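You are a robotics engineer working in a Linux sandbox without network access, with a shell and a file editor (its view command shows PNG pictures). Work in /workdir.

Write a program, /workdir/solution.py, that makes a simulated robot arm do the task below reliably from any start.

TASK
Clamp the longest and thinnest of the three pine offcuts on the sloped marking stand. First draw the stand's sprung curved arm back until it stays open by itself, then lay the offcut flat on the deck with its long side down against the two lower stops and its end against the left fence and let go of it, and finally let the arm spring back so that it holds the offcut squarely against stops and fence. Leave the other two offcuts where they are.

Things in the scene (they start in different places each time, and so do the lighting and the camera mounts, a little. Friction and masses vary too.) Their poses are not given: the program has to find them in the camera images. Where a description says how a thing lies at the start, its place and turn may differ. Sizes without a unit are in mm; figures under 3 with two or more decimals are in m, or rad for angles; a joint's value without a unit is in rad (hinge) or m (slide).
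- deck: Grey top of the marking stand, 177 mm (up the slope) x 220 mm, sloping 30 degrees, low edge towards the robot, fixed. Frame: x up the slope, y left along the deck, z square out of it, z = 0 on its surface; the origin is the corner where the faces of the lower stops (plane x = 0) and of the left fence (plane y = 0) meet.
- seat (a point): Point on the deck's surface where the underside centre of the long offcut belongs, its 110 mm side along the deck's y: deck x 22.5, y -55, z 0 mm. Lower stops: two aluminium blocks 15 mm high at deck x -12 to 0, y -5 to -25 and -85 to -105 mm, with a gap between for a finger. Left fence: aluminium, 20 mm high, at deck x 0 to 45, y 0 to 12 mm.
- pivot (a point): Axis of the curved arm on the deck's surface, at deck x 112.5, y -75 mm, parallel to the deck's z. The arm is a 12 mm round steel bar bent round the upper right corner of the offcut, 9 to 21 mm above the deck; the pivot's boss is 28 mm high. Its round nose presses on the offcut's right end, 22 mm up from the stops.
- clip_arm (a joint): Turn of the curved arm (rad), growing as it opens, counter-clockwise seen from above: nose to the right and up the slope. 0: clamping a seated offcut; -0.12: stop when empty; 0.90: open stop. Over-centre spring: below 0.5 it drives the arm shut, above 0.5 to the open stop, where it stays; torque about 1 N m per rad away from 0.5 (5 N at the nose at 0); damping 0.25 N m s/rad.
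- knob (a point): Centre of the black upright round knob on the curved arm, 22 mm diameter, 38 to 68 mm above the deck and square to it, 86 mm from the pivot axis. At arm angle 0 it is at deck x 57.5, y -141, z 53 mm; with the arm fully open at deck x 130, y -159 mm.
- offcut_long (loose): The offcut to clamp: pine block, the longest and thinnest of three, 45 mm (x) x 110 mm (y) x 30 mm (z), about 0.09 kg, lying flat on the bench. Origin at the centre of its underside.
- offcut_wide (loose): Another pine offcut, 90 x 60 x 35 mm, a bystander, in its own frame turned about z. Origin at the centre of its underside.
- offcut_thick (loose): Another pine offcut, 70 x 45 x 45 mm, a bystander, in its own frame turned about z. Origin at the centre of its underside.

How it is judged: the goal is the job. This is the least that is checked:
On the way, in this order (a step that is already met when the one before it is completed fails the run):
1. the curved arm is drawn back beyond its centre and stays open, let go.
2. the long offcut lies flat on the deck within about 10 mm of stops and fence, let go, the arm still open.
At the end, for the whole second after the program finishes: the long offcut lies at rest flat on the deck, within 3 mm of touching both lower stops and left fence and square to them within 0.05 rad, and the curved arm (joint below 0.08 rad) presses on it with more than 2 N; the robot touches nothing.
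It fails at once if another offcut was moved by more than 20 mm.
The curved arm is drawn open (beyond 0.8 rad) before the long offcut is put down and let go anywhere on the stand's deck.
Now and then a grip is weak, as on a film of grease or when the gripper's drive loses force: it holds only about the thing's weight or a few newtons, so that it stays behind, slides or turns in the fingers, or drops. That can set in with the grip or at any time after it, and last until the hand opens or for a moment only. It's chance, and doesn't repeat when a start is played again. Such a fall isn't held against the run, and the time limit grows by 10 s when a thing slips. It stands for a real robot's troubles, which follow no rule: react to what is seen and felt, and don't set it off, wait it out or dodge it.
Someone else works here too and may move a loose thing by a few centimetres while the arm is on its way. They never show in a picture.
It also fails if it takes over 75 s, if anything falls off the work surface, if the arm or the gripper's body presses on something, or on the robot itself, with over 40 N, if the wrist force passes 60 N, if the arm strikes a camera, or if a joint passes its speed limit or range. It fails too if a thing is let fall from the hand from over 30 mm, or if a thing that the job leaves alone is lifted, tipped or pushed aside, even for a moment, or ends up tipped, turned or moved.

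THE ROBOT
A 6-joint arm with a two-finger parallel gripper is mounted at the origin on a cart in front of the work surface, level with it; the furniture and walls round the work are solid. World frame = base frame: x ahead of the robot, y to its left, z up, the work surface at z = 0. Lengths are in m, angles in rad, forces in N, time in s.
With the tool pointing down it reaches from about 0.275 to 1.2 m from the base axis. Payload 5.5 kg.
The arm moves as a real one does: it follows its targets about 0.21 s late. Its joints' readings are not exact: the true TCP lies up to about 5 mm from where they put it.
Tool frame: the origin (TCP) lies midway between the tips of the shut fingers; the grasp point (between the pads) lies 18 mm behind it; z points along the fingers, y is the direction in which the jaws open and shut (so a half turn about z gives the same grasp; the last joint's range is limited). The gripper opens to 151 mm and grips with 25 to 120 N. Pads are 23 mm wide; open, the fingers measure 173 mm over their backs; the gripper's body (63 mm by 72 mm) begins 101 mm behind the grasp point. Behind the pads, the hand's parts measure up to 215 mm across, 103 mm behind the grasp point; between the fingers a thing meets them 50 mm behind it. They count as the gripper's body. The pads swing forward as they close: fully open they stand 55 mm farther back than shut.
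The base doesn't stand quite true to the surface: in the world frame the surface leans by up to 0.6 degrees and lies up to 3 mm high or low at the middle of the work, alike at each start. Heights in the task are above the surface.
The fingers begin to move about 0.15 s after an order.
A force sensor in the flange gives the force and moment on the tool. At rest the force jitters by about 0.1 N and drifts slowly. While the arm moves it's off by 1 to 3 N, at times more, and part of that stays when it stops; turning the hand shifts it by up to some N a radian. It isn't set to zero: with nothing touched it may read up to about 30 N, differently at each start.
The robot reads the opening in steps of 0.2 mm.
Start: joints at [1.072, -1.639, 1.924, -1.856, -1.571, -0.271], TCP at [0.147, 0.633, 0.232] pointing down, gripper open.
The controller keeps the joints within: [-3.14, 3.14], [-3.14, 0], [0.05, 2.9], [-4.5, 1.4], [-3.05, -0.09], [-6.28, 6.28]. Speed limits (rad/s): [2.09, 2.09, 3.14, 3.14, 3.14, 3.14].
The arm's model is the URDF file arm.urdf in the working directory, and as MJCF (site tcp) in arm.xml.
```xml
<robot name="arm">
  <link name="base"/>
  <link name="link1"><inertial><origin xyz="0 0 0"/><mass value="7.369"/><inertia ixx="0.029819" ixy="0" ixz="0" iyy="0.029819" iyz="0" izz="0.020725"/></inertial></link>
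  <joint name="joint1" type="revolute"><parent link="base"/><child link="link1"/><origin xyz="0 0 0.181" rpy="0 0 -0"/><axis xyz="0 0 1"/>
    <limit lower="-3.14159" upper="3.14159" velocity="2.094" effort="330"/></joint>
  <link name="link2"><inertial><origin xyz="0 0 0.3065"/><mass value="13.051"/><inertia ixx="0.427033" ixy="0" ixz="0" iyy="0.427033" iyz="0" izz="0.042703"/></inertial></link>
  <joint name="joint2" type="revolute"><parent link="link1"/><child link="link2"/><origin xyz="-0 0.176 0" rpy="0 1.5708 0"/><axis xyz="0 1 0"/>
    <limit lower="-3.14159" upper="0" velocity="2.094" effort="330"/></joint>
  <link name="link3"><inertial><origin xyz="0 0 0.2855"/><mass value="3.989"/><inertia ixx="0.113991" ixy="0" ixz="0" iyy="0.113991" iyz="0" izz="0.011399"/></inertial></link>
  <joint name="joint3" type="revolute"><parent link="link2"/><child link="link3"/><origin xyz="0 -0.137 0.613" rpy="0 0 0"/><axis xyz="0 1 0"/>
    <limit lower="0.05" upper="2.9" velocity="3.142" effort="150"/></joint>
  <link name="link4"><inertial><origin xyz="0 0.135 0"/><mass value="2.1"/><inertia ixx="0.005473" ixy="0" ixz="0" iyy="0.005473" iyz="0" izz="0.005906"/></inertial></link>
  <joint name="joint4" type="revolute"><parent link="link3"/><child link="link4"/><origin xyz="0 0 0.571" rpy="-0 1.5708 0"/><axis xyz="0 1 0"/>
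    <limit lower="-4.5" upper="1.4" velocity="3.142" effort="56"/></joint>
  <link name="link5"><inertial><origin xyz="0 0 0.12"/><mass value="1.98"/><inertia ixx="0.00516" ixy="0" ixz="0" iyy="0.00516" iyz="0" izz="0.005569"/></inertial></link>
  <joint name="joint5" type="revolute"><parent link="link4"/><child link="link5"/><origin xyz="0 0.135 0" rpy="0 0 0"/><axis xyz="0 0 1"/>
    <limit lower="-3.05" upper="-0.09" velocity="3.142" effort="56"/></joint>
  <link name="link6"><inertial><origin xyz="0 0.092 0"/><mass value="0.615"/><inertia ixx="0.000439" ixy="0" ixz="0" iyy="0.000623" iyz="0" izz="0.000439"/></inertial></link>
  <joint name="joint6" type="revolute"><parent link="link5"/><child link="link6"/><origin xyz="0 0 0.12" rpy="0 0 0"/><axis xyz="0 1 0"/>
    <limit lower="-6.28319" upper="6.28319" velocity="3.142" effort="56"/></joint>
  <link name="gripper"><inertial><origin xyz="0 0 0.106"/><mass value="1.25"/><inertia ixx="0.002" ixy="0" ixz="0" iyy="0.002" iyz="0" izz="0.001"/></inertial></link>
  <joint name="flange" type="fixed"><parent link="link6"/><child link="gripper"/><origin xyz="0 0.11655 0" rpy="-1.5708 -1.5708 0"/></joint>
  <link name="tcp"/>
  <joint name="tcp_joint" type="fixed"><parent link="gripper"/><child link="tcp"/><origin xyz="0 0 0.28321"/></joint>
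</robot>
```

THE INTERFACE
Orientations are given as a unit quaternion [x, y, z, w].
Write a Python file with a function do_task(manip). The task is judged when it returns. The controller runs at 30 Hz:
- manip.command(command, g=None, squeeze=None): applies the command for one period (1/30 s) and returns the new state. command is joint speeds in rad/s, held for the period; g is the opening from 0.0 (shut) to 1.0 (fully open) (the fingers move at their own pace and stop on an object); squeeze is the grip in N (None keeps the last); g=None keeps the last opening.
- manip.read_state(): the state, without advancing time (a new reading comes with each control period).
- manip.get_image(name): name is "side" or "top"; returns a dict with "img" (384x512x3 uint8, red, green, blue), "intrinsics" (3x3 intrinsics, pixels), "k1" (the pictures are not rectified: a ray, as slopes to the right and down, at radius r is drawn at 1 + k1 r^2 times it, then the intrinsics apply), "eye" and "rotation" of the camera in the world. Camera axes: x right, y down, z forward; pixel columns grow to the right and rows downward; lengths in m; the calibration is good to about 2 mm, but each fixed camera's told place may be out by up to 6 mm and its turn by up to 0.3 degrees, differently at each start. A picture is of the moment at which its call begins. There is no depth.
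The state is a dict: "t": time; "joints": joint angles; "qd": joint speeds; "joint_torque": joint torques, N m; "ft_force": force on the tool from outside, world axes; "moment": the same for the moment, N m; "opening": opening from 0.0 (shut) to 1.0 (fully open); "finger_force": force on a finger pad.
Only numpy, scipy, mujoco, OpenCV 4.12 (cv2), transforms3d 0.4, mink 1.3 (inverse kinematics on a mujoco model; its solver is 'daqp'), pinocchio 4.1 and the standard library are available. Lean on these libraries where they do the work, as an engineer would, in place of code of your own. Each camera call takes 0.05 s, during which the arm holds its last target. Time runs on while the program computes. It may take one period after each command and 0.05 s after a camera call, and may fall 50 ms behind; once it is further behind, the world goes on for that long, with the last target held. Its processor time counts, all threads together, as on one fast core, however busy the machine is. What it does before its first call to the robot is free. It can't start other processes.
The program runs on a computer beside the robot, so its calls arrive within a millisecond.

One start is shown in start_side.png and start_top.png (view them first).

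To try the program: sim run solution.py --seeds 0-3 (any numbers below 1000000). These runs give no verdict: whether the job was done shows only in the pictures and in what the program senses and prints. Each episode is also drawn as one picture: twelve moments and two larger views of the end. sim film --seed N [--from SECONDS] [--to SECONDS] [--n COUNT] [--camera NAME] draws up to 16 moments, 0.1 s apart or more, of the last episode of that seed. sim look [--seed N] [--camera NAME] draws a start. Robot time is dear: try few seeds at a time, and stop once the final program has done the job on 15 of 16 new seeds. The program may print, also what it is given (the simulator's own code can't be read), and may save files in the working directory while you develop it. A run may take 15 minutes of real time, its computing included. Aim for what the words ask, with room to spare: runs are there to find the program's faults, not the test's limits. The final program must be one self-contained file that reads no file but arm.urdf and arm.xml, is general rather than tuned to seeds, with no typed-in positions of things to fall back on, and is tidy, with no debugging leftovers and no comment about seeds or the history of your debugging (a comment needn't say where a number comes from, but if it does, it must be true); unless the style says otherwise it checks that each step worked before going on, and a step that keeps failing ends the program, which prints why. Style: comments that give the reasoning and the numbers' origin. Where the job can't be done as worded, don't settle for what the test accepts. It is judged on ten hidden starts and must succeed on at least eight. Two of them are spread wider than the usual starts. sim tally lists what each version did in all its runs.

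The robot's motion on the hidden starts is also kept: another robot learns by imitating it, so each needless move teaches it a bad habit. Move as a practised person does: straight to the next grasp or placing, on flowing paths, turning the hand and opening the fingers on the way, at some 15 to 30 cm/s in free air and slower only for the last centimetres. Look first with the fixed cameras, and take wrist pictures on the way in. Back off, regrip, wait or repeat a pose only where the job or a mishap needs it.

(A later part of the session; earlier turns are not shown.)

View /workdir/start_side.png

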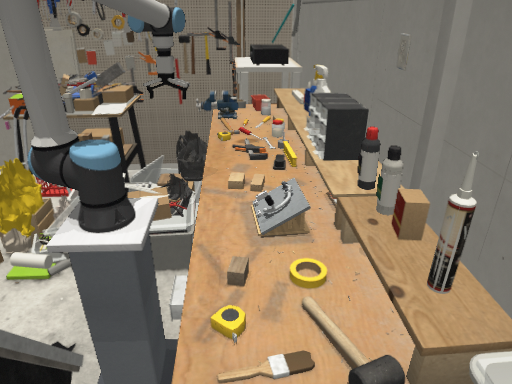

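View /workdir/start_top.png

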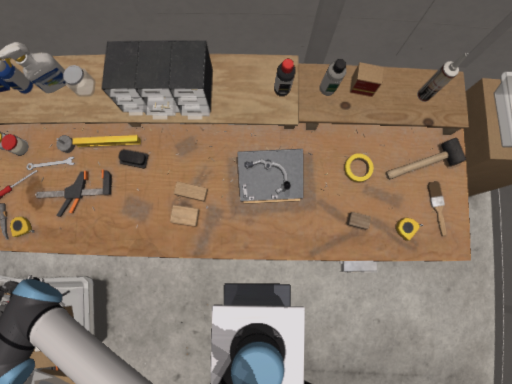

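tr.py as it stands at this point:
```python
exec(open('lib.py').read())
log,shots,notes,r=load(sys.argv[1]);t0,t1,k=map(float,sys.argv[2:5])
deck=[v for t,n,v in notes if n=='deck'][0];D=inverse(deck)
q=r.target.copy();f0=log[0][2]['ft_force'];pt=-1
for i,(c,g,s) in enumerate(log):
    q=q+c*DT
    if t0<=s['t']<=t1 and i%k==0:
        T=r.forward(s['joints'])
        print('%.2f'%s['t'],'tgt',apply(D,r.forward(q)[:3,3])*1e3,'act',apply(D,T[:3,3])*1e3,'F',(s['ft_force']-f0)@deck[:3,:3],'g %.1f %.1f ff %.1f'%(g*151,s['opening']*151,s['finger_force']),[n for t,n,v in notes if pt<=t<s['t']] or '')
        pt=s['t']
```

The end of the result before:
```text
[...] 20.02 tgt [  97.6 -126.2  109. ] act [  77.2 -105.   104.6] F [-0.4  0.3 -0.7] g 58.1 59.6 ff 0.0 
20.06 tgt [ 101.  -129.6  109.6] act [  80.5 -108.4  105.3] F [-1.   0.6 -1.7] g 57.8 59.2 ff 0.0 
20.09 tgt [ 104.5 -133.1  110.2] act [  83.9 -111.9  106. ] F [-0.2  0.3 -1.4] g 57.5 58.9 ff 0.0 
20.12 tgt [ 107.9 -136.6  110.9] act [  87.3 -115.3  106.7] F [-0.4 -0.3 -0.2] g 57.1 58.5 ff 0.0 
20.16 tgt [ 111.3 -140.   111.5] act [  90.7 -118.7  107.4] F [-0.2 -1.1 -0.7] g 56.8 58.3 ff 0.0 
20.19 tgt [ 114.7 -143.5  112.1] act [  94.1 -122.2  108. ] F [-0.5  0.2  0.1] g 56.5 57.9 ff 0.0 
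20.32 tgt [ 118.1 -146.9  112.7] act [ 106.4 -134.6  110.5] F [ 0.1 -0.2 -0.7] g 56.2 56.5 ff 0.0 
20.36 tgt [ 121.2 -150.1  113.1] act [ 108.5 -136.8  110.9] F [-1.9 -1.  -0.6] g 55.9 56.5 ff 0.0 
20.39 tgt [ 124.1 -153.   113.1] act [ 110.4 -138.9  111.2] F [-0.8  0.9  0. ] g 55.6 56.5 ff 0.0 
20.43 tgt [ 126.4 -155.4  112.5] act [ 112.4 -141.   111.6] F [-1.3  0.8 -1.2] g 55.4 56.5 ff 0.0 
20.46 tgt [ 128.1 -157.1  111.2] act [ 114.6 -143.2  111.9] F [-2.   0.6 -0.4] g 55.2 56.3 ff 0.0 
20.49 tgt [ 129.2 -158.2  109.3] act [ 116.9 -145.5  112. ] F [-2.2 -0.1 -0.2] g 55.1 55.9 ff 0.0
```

```bash
cd /workdir; python3 tr.py 0 14.3 15.1 1;python3 tr.py 0 20.5 24 2; cat > shots.py <<'E'
exec(open('lib.py').read())
log,shots,notes,r=load(sys.argv[1]);a,b=int(sys.argv[2]),int(sys.argv[3])
ims=[]
for n,st,d in shots[a:b]:
    r.state=st;v=View(d,r.capsules());im=d['img'][...,::-1].copy()
    im=im[120:300,130:400] if n=='top' else im[120:300,150:420]
    im=cv2.resize(im,None,fx=1.8,fy=1.8,interpolation=cv2.INTER_CUBIC);cv2.putText(im,'%s %.2f'%(n,st['t']),(5,15),0,.5,(0,255,255));ims.append(im)
while len(ims)%4: ims.append(ims[0]*0)
cv2.imwrite('z.png',np.vstack([np.hstack(ims[i:i+4]) for i in range(0,len(ims),4)]))
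E
python3 shots.py 0 3 23
```

View /workdir/z.png

```text
14.32 tgt [ 30.5 -63.    9. ] act [ 30.4 -63.   11. ] F [-0.5  0.5 -0.9] g 0.0 43.7 ff 41.7 ['deck', 'sh', 'long', 'arc', 'leave', 'close', 'lift', 'pre', 'z']
14.36 tgt [ 30.5 -63.    8.7] act [ 30.4 -63.   10.6] F [-0.6  0.1 -0.8] g 0.0 43.7 ff 41.7 
14.39 tgt [ 30.5 -63.    8.3] act [ 30.4 -63.   10.3] F [-0.4  0.1 -0.7] g 0.0 43.7 ff 41.7 
14.43 tgt [ 30.5 -63.    8. ] act [ 30.4 -63.   10. ] F [-0.4 -0.1 -0.9] g 0.0 43.7 ff 41.7 
14.46 tgt [ 30.5 -63.    7.7] act [ 30.4 -63.    9.7] F [-0.2 -0.2 -1. ] g 0.0 43.7 ff 41.7 
14.49 tgt [ 30.5 -63.    7.3] act [ 30.4 -63.    9.3] F [-0.   0.2 -0.8] g 0.0 43.7 ff 41.7 
14.53 tgt [ 30.5 -63.    7. ] act [ 30.4 -63.    9. ] F [-0.1  0.  -0.4] g 0.0 43.7 ff 41.7 
14.56 tgt [ 30.5 -63.    6.7] act [ 30.4 -63.    8.7] F [-0.2 -0.4 -0.7] g 0.0 43.7 ff 41.7 
14.59 tgt [ 30.5 -63.    6.3] act [ 30.4 -63.    8.3] F [-0.6  0.1 -1.3] g 0.0 43.7 ff 41.7 
14.62 tgt [ 30.5 -63.    6. ] act [ 30.4 -63.    8. ] F [-0.4 -0.5 -1.3] g 0.0 43.7 ff 41.7 
14.66 tgt [ 30.5 -63.    5.7] act [ 30.4 -63.    7.7] F [-0.7 -0.1 -1.2] g 0.0 43.7 ff 41.7 
14.69 tgt [ 30.5 -63.    5.3] act [ 30.4 -63.    7.3] F [-0.5  0.2 -1.4] g 0.0 43.7 ff 41.7 
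14.72 tgt [ 30.5 -63.    5. ] act [ 30.4 -63.    7. ] F [-0.6 -0.1 -1.1] g 0.0 43.7 ff 41.7 
14.76 tgt [ 30.5 -63.    4.7] act [ 30.4 -63.    6.7] F [-0.5  0.1 -1.4] g 0.0 43.7 ff 41.7 
14.79 tgt [ 30.5 -63.    4.3] act [ 30.4 -63.    6.3] F [-0.3  0.1 -1.2] g 0.0 43.7 ff 41.7 
14.82 tgt [ 30.5 -63.    4. ] act [ 30.4 -63.    6. ] F [-0.3  0.3 -1. ] g 0.0 43.7 ff 41.7 
14.86 tgt [ 30.5 -63.    3.7] act [ 30.4 -63.    5.7] F [-0.5 -0.2 -1.1] g 0.0 43.7 ff 41.7 
14.89 tgt [ 30.5 -63.    3.3] act [ 30.4 -63.    5.3] F [-1.4  0.4  8. ] g 0.0 43.7 ff 42.8 
14.93 tgt [ 30.4 -63.    5.8] act [ 30.5 -63.    5.1] F [-12.1   0.3  56.3] g 0.0 43.7 ff 47.9 ['hit']
14.96 tgt [ 30.4 -63.    5.8] act [ 30.7 -63.    5.1] F [-14.1   1.   66.3] g 0.0 43.7 ff 49.0 
14.99 tgt [ 30.4 -63.    5.8] act [ 30.8 -63.    5.2] F [-9.6  0.6 46.4] g 0.0 43.7 ff 47.0 
15.03 tgt [ 30.4 -63.    5.8] act [ 30.8 -63.    5.2] F [-4.4  0.1 24.2] g 0.0 43.7 ff 44.5 
15.06 tgt [ 30.4 -63.    5.8] act [ 30.7 -63.    5.3] F [-0.7  0.6  8. ] g 0.0 43.7 ff 42.7 
15.09 tgt [ 30.4 -63.    5.8] act [ 30.7 -63.    5.4] F [0.1 0.3 0.5] g 0.0 43.7 ff 41.8 
20.52 tgt [ 129.8 -158.8  106.7] act [ 119.2 -147.8  112. ] F [-0.7 -1.1  0. ] g 55.0 55.7 ff 0.0 ['deck', 'sh', 'long', 'arc', 'leave', 'close', 'lift', 'pre', 'z', 'hit', 'x', 'hit', 'y', 'hit', 'open']
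20.59 tgt [ 130.1 -159.1  100.7] act [ 123.2 -151.8  111. ] F [-0.5  0.3 -0.6] g 55.0 55.3 ff 0.0 
20.66 tgt [ 130.1 -159.1   94.3] act [ 126.1 -154.8  108.4] F [-0.7 -0.3 -0.8] g 55.0 55.1 ff 0.0 
20.73 tgt [ 130.1 -159.1   87.9] act [ 127.9 -156.7  104.3] F [-1.8  0.2 -0.3] g 55.0 55.1 ff 0.0 
20.79 tgt [ 130.1 -159.1   81.6] act [ 128.9 -157.8   99.3] F [-1.2 -0.7  0.3] g 55.0 55.1 ff 0.0 
20.86 tgt [ 130.1 -159.1   75.2] act [ 129.5 -158.4   93.7] F [-0.9 -0.7 -0. ] g 55.0 55.1 ff 0.0 
20.93 tgt [ 130.1 -159.1   68.9] act [ 129.9 -158.8   87.7] F [-3.  -0.5 -1. ] g 55.0 55.1 ff 0.0 
20.99 tgt [ 130.1 -159.1   62.5] act [ 130.  -159.    81.6] F [-1.1 -0.9  0.3] g 55.0 55.1 ff 0.0 
21.11 tgt [ 130.  -159.1   56.2] act [ 130.1 -159.1   70.9] F [-0.4  0.3 -0.8] g 55.0 55.1 ff 0.0 ['arc2']
21.18 tgt [ 129.3 -159.3   50.6] act [ 130.1 -159.2   65.8] F [-1.4 -0.2  0.4] g 54.5 55.1 ff 0.0 
21.24 tgt [ 126.9 -159.6   46.8] act [ 130.  -159.2   60.8] F [-0.2  0.  -0. ] g 52.9 54.9 ff 0.0 
21.31 tgt [ 122.5 -160.1   45.3] act [ 129.3 -159.3   56.1] F [-2.5  0.4 -0.4] g 49.9 54.7 ff 0.0 
21.38 tgt [ 116.9 -160.6   45. ] act [ 127.6 -159.6   52.1] F [-0.4  0.2 -0.2] g 46.2 53.3 ff 0.0 
21.44 tgt [ 111.1 -160.7   45. ] act [ 124.7 -159.9   49.3] F [-1.3  0.6 -0. ] g 42.2 50.6 ff 0.0 
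21.51 tgt [ 105.2 -160.4   45. ] act [ 120.5 -160.2   47.4] F [5.2 1.9 5. ] g 38.4 47.2 ff 3.5 
21.57 tgt [  99.4 -159.7   45. ] act [ 117.2 -160.5   46.9] F [7.6 1.6 6.7] g 35.2 43.3 ff 3.5 
21.64 tgt [  93.7 -158.6   45. ] act [ 112.5 -160.6   46.6] F [7.7 0.4 6.2] g 33.1 39.4 ff 3.5 
21.71 tgt [  88.  -157.1   45. ] act [ 107.  -160.4   46.2] F [ 6.6 -2.6  5.1] g 32.2 36.0 ff 3.0 
21.77 tgt [  82.4 -155.2   45. ] act [ 101.1 -159.6   45.9] F [ 6.3 -1.   3.7] g 32.2 33.5 ff 2.3 
21.84 tgt [  77. -153.   45.] act [  95.1 -158.4   45.7] F [ 6.4 -0.6  2.8] g 33.5 32.3 ff 1.6 
21.91 tgt [  71.8 -150.4   45.1] act [  89.2 -156.8   45.5] F [ 5.7 -0.8  3.1] g 38.0 32.1 ff 1.0 
21.98 tgt [  67.3 -147.9   46.2] act [  83.3 -154.8   45.3] F [ 3.9 -0.4  0.8] g 45.1 33.1 ff 0.3 
22.04 tgt [  64.4 -146.1   50.2] act [  77.7 -152.5   45.4] F [ 3.8 -0.2  0.1] g 51.4 36.8 ff 0.0 
22.11 tgt [  63.3 -145.4   57.3] act [  72.9 -150.4   46.4] F [ 4.3 -1.1 -1.3] g 54.5 42.7 ff 0.0 
22.18 tgt [  63.1 -145.3   66.5] act [  69.1 -148.5   49.1] F [ 3.9 -0.7 -1.6] g 55.0 49.8 ff 0.0 
22.24 tgt [  63.1 -145.3   76. ] act [  66.5 -147.2   53.9] F [ 3.8 -0.8 -0.1] g 55.0 54.1 ff 0.0 
22.31 tgt [  63.1 -145.3   85.5] act [  65.1 -146.4   60.5] F [ 5.2 -0.1 -1.1] g 55.0 54.9 ff 0.0 
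22.38 tgt [  63.1 -145.3   95.1] act [  64.3 -146.    68.3] F [ 4.6  0.8 -0.5] g 55.0 55.1 ff 0.0 
22.44 tgt [  63.1 -145.3  104.6] act [  63.9 -145.8   76.8] F [ 4.6 -0.6 -0.7] g 55.0 55.1 ff 0.0 
22.51 tgt [  63.1 -145.3  114.2] act [  63.8 -145.7   85.8] F [ 5.1 -0.5 -0. ] g 55.0 55.1 ff 0.0 
22.57 tgt [  63.1 -145.3  123.7] act [  63.7 -145.6   95. ] F [ 4.8 -0.8  0.5] g 55.0 55.1 ff 0.0 
22.64 tgt [  63.1 -145.3  133.2] act [  63.6 -145.6  104.3] F [ 4.2 -2.1 -0.2] g 55.0 55.1 ff 0.0 
22.71 tgt [  63.  -145.3  141.6] act [  63.6 -145.6  113.8] F [ 6.  -0.6 -1. ] g 55.0 55.1 ff 0.0 
22.77 tgt [  63.  -145.2  147.2] act [  63.6 -145.6  123. ] F [ 5.3 -1.4 -0.5] g 55.0 55.1 ff 0.0 
22.84 tgt [  63.  -145.2  149.6] act [  63.6 -145.6  131.5] F [ 5.6 -0.3 -0.1] g 55.0 55.1 ff 0.0 
22.91 tgt [  63.  -145.2  150. ] act [  63.6 -145.5  138.3] F [ 5.3 -1.   1.4] g 55.0 55.1 ff 0.0 
22.98 tgt [  63.  -145.2  150. ] act [  63.5 -145.5  143.1] F [ 4.8 -1.6  0.3] g 55.0 55.1 ff 0.0 
23.04 tgt [  63.  -145.2  150. ] act [  63.4 -145.4  146.1] F [ 5.4 -2.   0.2] g 55.0 55.1 ff 0.0 
23.11 tgt [  63.  -145.2  150. ] act [  63.3 -145.3  147.8] F [ 5.2 -1.7 -0. ] g 55.0 55.1 ff 0.0
```

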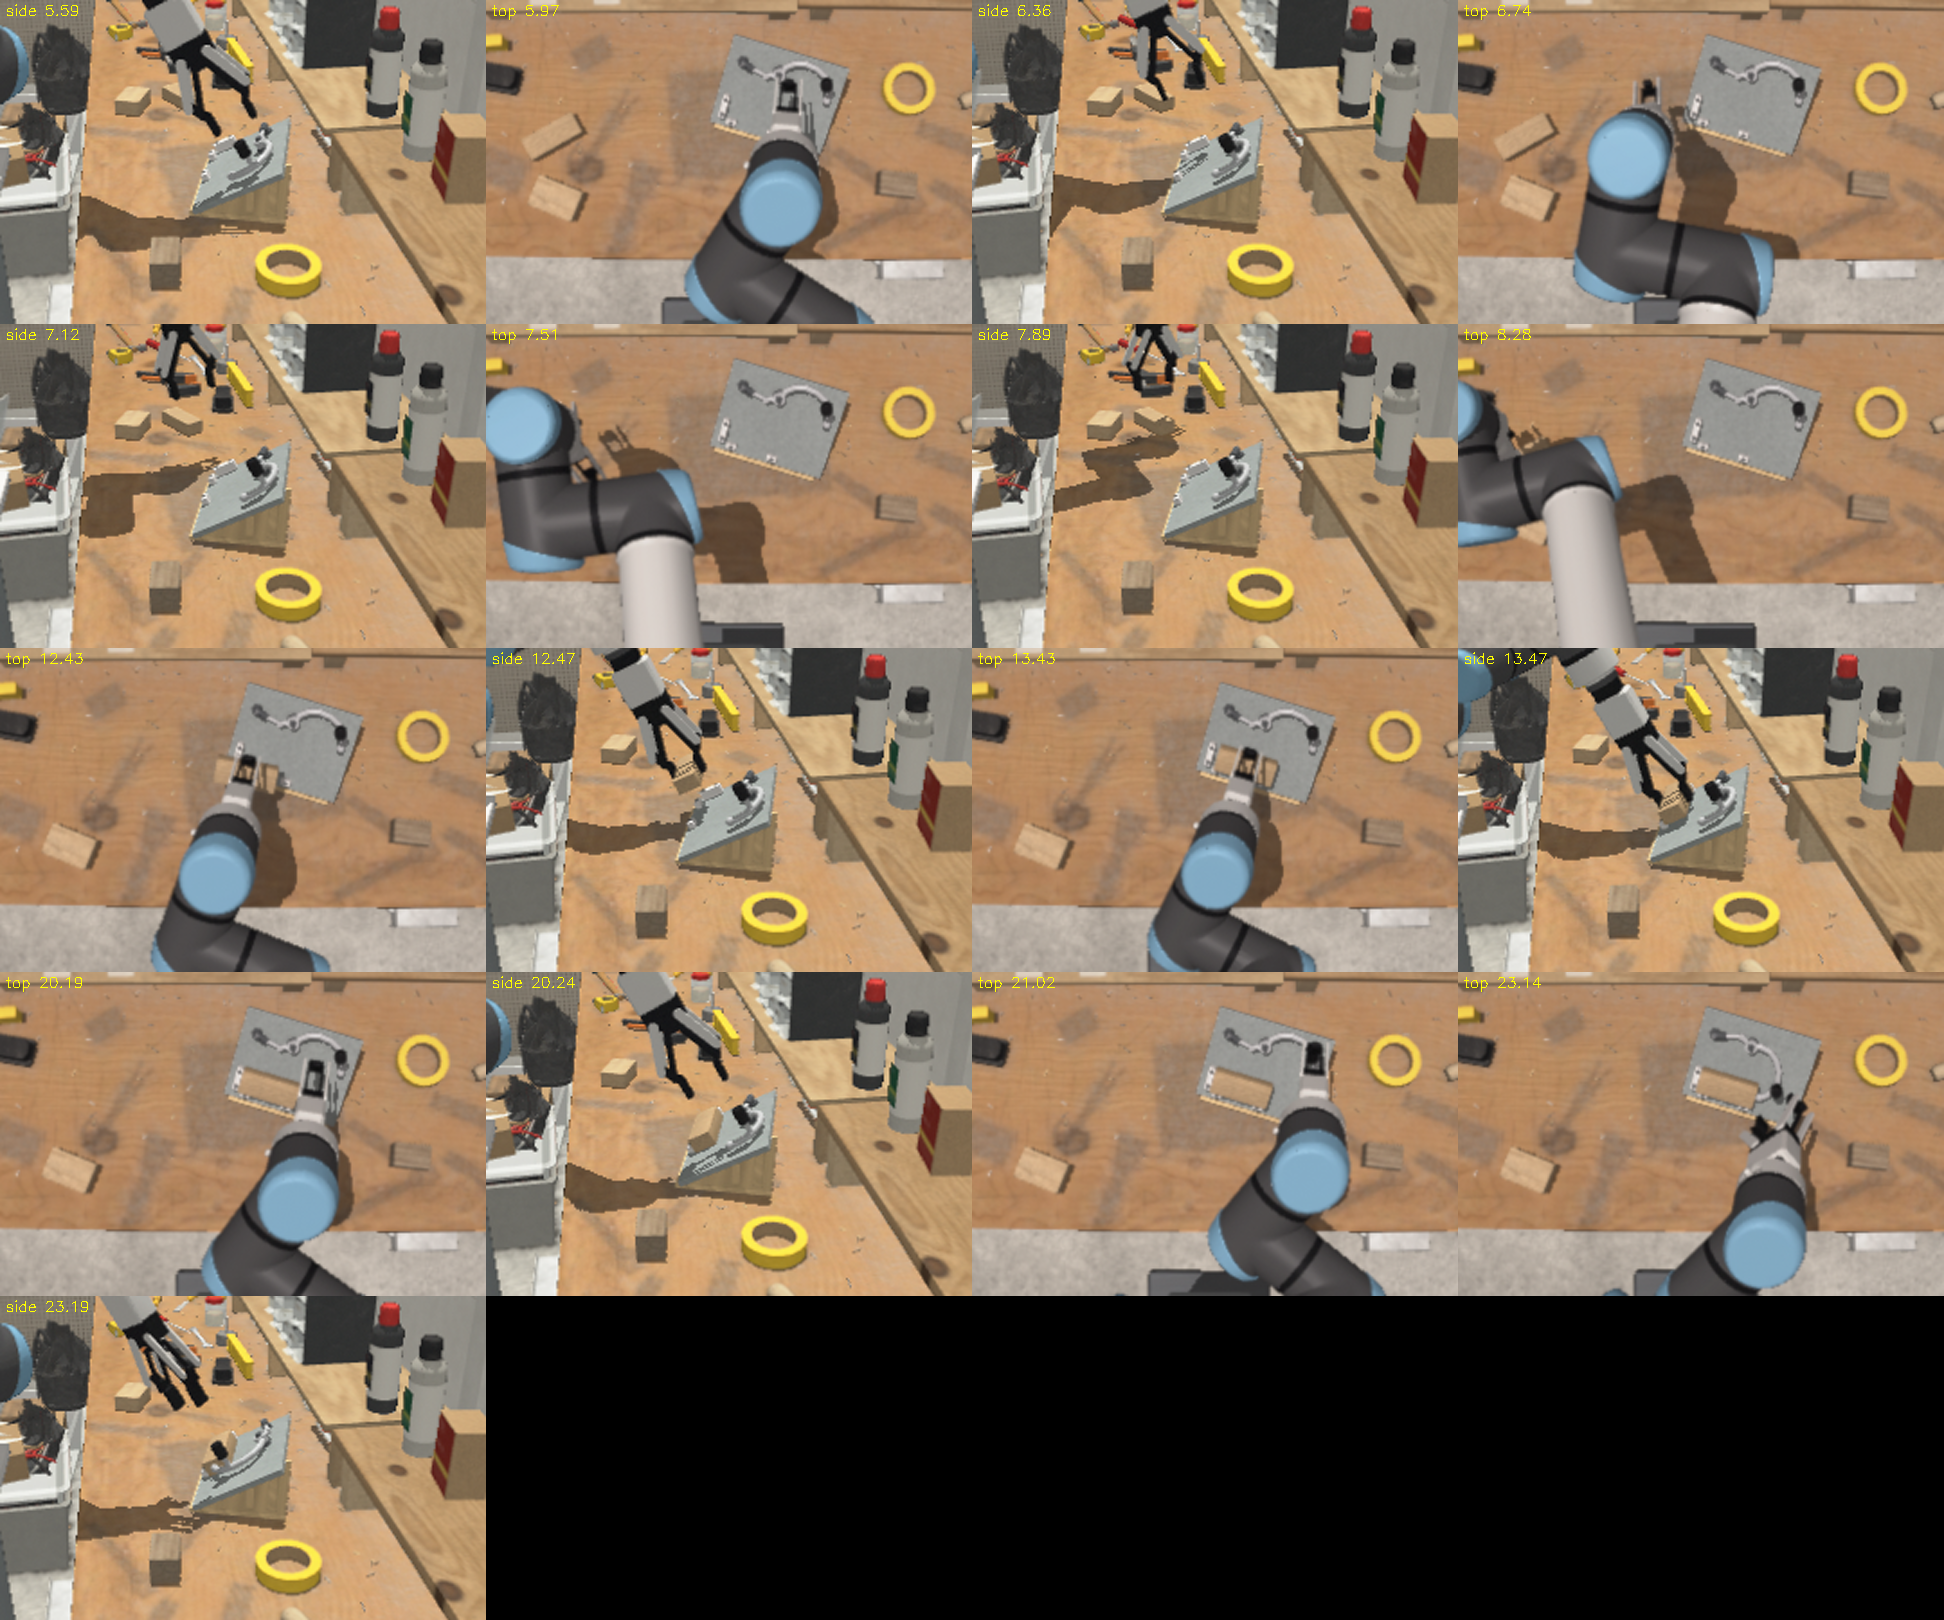

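```bash
cd /workdir; cat > ih.py <<'E'
exec(open('lib.py').read());import time
log,shots,notes,r=load(0);N={n:v for t,n,v in notes};deck,sh,L=N['deck'],N['sh'],N['long']
pine={}
def V(i,**k):
    n,st,d=shots[i];r.state=st;return View(d,r.capsules(),sh[n],deck,pine.get(n))
for i,n in enumerate(('top','side')): pine[n]=face_tint(V(i),Fit(L,LONG,0,0,0))
ims=[]
def draw(v,f):
    im=cv2.resize(v.rgb[...,::-1].astype(np.uint8),None,fx=6,fy=6,interpolation=cv2.INTER_CUBIC)
    P,o=box_edges(LONG,apply(inverse(f),v.eye));h=v.hidden(apply(f,P[:,2]))
    for p,hh in zip(v.pixels(apply(f,P))*6+2.5,h): cv2.line(im,np.int32(p[0]),np.int32(p[-1]),(0,0,255) if hh else (0,255,0))
    c=np.int32(v.pixels(f[:3,3])*6);ims.append(im[c[1]-200:c[1]+200,c[0]-200:c[0]+200])
for i in range(len(shots)):
    t=shots[i][1]['t']
    if 12<t<14:
        v=V(i);tool=r.tool();exp=tool@pose(turn=np.pi*(X+Y)/2**.5)@pose(-.007*Z)
        if exp[:3,0]@deck[:3,0]<0: exp=exp@pose(turn=np.pi*Z)
        t0=time.time()
        f=fit_box([v],LONG,exp,(slide(.012*X),slide(.02*Y),swivel(.08*Z)) if shots[i][0]=='top' else (slide(.012*X),slide(.012*Z),swivel(.2*X)))
        d=inverse(exp)@f.frame;print(shots[i][0],t,d[:3,3]*1e3,turn_of(d)*1e3,f[2:],time.time()-t0);draw(v,f.frame)
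    if t>20:
        v=V(i);f=fit_box([v],LONG,deck@pose(SEAT),LYING);d=inverse(deck@pose(SEAT))@f.frame
        print(shots[i][0],t,d[:3,3]*1e3,turn_of(d)*1e3,f[2:],arm_angle([v],deck));draw(v,f.frame)
    if 5<t<9:
        v=V(i);f=fit_box([v],LONG,L,LYING);d=inverse(L)@f.frame
        print(shots[i][0],t,d[:3,3]*1e3,turn_of(d)*1e3,f[2:],arm_angle([v],deck))
        if t>7:draw(v,f.frame)
while len(ims)%5: ims.append(ims[0]*0)
cv2.imwrite('z.png',np.vstack([np.hstack(ims[i:i+5]) for i in range(0,len(ims),5)]))
E
OMP_NUM_THREADS=1 python3 ih.py
```

View /workdir/z.png

```text
top 5.2083 [0. 0. 0.] [0. 0. 0.] (np.float64(1.0), np.float64(1.3444885462522507), np.float64(1.0)) None
side 5.5917 [0.4 6.2 0. ] [   0.     0.  -134.4] (np.float64(1.0), np.float64(1.3125442117452621), np.float64(0.5)) 0.6300000000000008
top 5.975 [0. 0. 0.] [0. 0. 0.] (np.float64(1.0), np.float64(1.3440535217523575), np.float64(1.0)) 0.890000000000001
side 6.3583 [2. 4. 0.] [  0.   0. -48.] (np.float64(1.0), np.float64(1.4486397233876316), np.float64(0.6875)) 0.910000000000001
top 6.7417 [0. 0. 0.] [0. 0. 0.] (np.float64(1.0), np.float64(1.342648670077324), np.float64(1.0)) 0.890000000000001
side 7.125 [2. 4. 0.] [  0.   0. -48.] (np.float64(1.0), np.float64(1.4603053405880928), np.float64(1.0)) 0.910000000000001
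top 7.5083 [0. 0. 0.] [0. 0. 0.] (0.0, 0.0, 0.0) 0.890000000000001
side 7.8917 [4. 8. 0.] [0. 0. 0.] (np.float64(1.0), np.float64(1.361984059214592), np.float64(1.0)) 0.910000000000001
top 8.275 [-0.   0.8  0. ] [ 0.  0. 24.] (np.float64(1.0), np.float64(1.3856918811798096), np.float64(0.125)) 0.890000000000001
top 12.425 [-4.8 -0.6 -0. ] [ 0. -0. -0.] (np.float64(1.0), np.float64(1.449828594072231), np.float64(0.5)) 0.009896993637084961
side 12.475 [-1.4  0.   2.4] [-0. -0.  0.] (np.float64(1.0), np.float64(1.386592732535468), np.float64(0.5625)) 0.008315086364746094
top 13.425 [-5.2 -0.   0. ] [ 0.  -0.  -5.1] (np.float64(1.0), np.float64(1.957977179914292), np.float64(0.5)) 0.006782054901123047
side 13.475 [-1.4  0.   2.4] [ 0. -0. -0.] (np.float64(1.0), np.float64(1.5698751476075914), np.float64(0.5625)) 0.008033990859985352
top 20.1917 [-0.8 -0.5  0. ] [ -0.   -0.  -11.5] (np.float64(1.0), np.float64(1.8560357909537688), np.float64(0.75)) 0.890000000000001
side 20.2417 [-1.2  4.   0. ] [-0. -0. 24.] (np.float64(0.9375), np.float64(1.566664146259427), np.float64(1.0)) 0.910000000000001
top 21.025 [ 0. -0.  0.] [-0. -0. -0.] (np.float64(1.0), np.float64(1.870546579360962), np.float64(1.0)) None
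top 23.1417 [ 0.8  0.8 -0. ] [-0. -0. -0.] (np.float64(1.0), np.float64(1.834163598716259), np.float64(1.0)) 2.7755575615628914e-16
side 23.1917 [-0.8  3.6 -0. ] [-0.  -0.  33.6] (np.float64(0.9375), np.float64(1.3386520389467478), np.float64(1.0)) None
```

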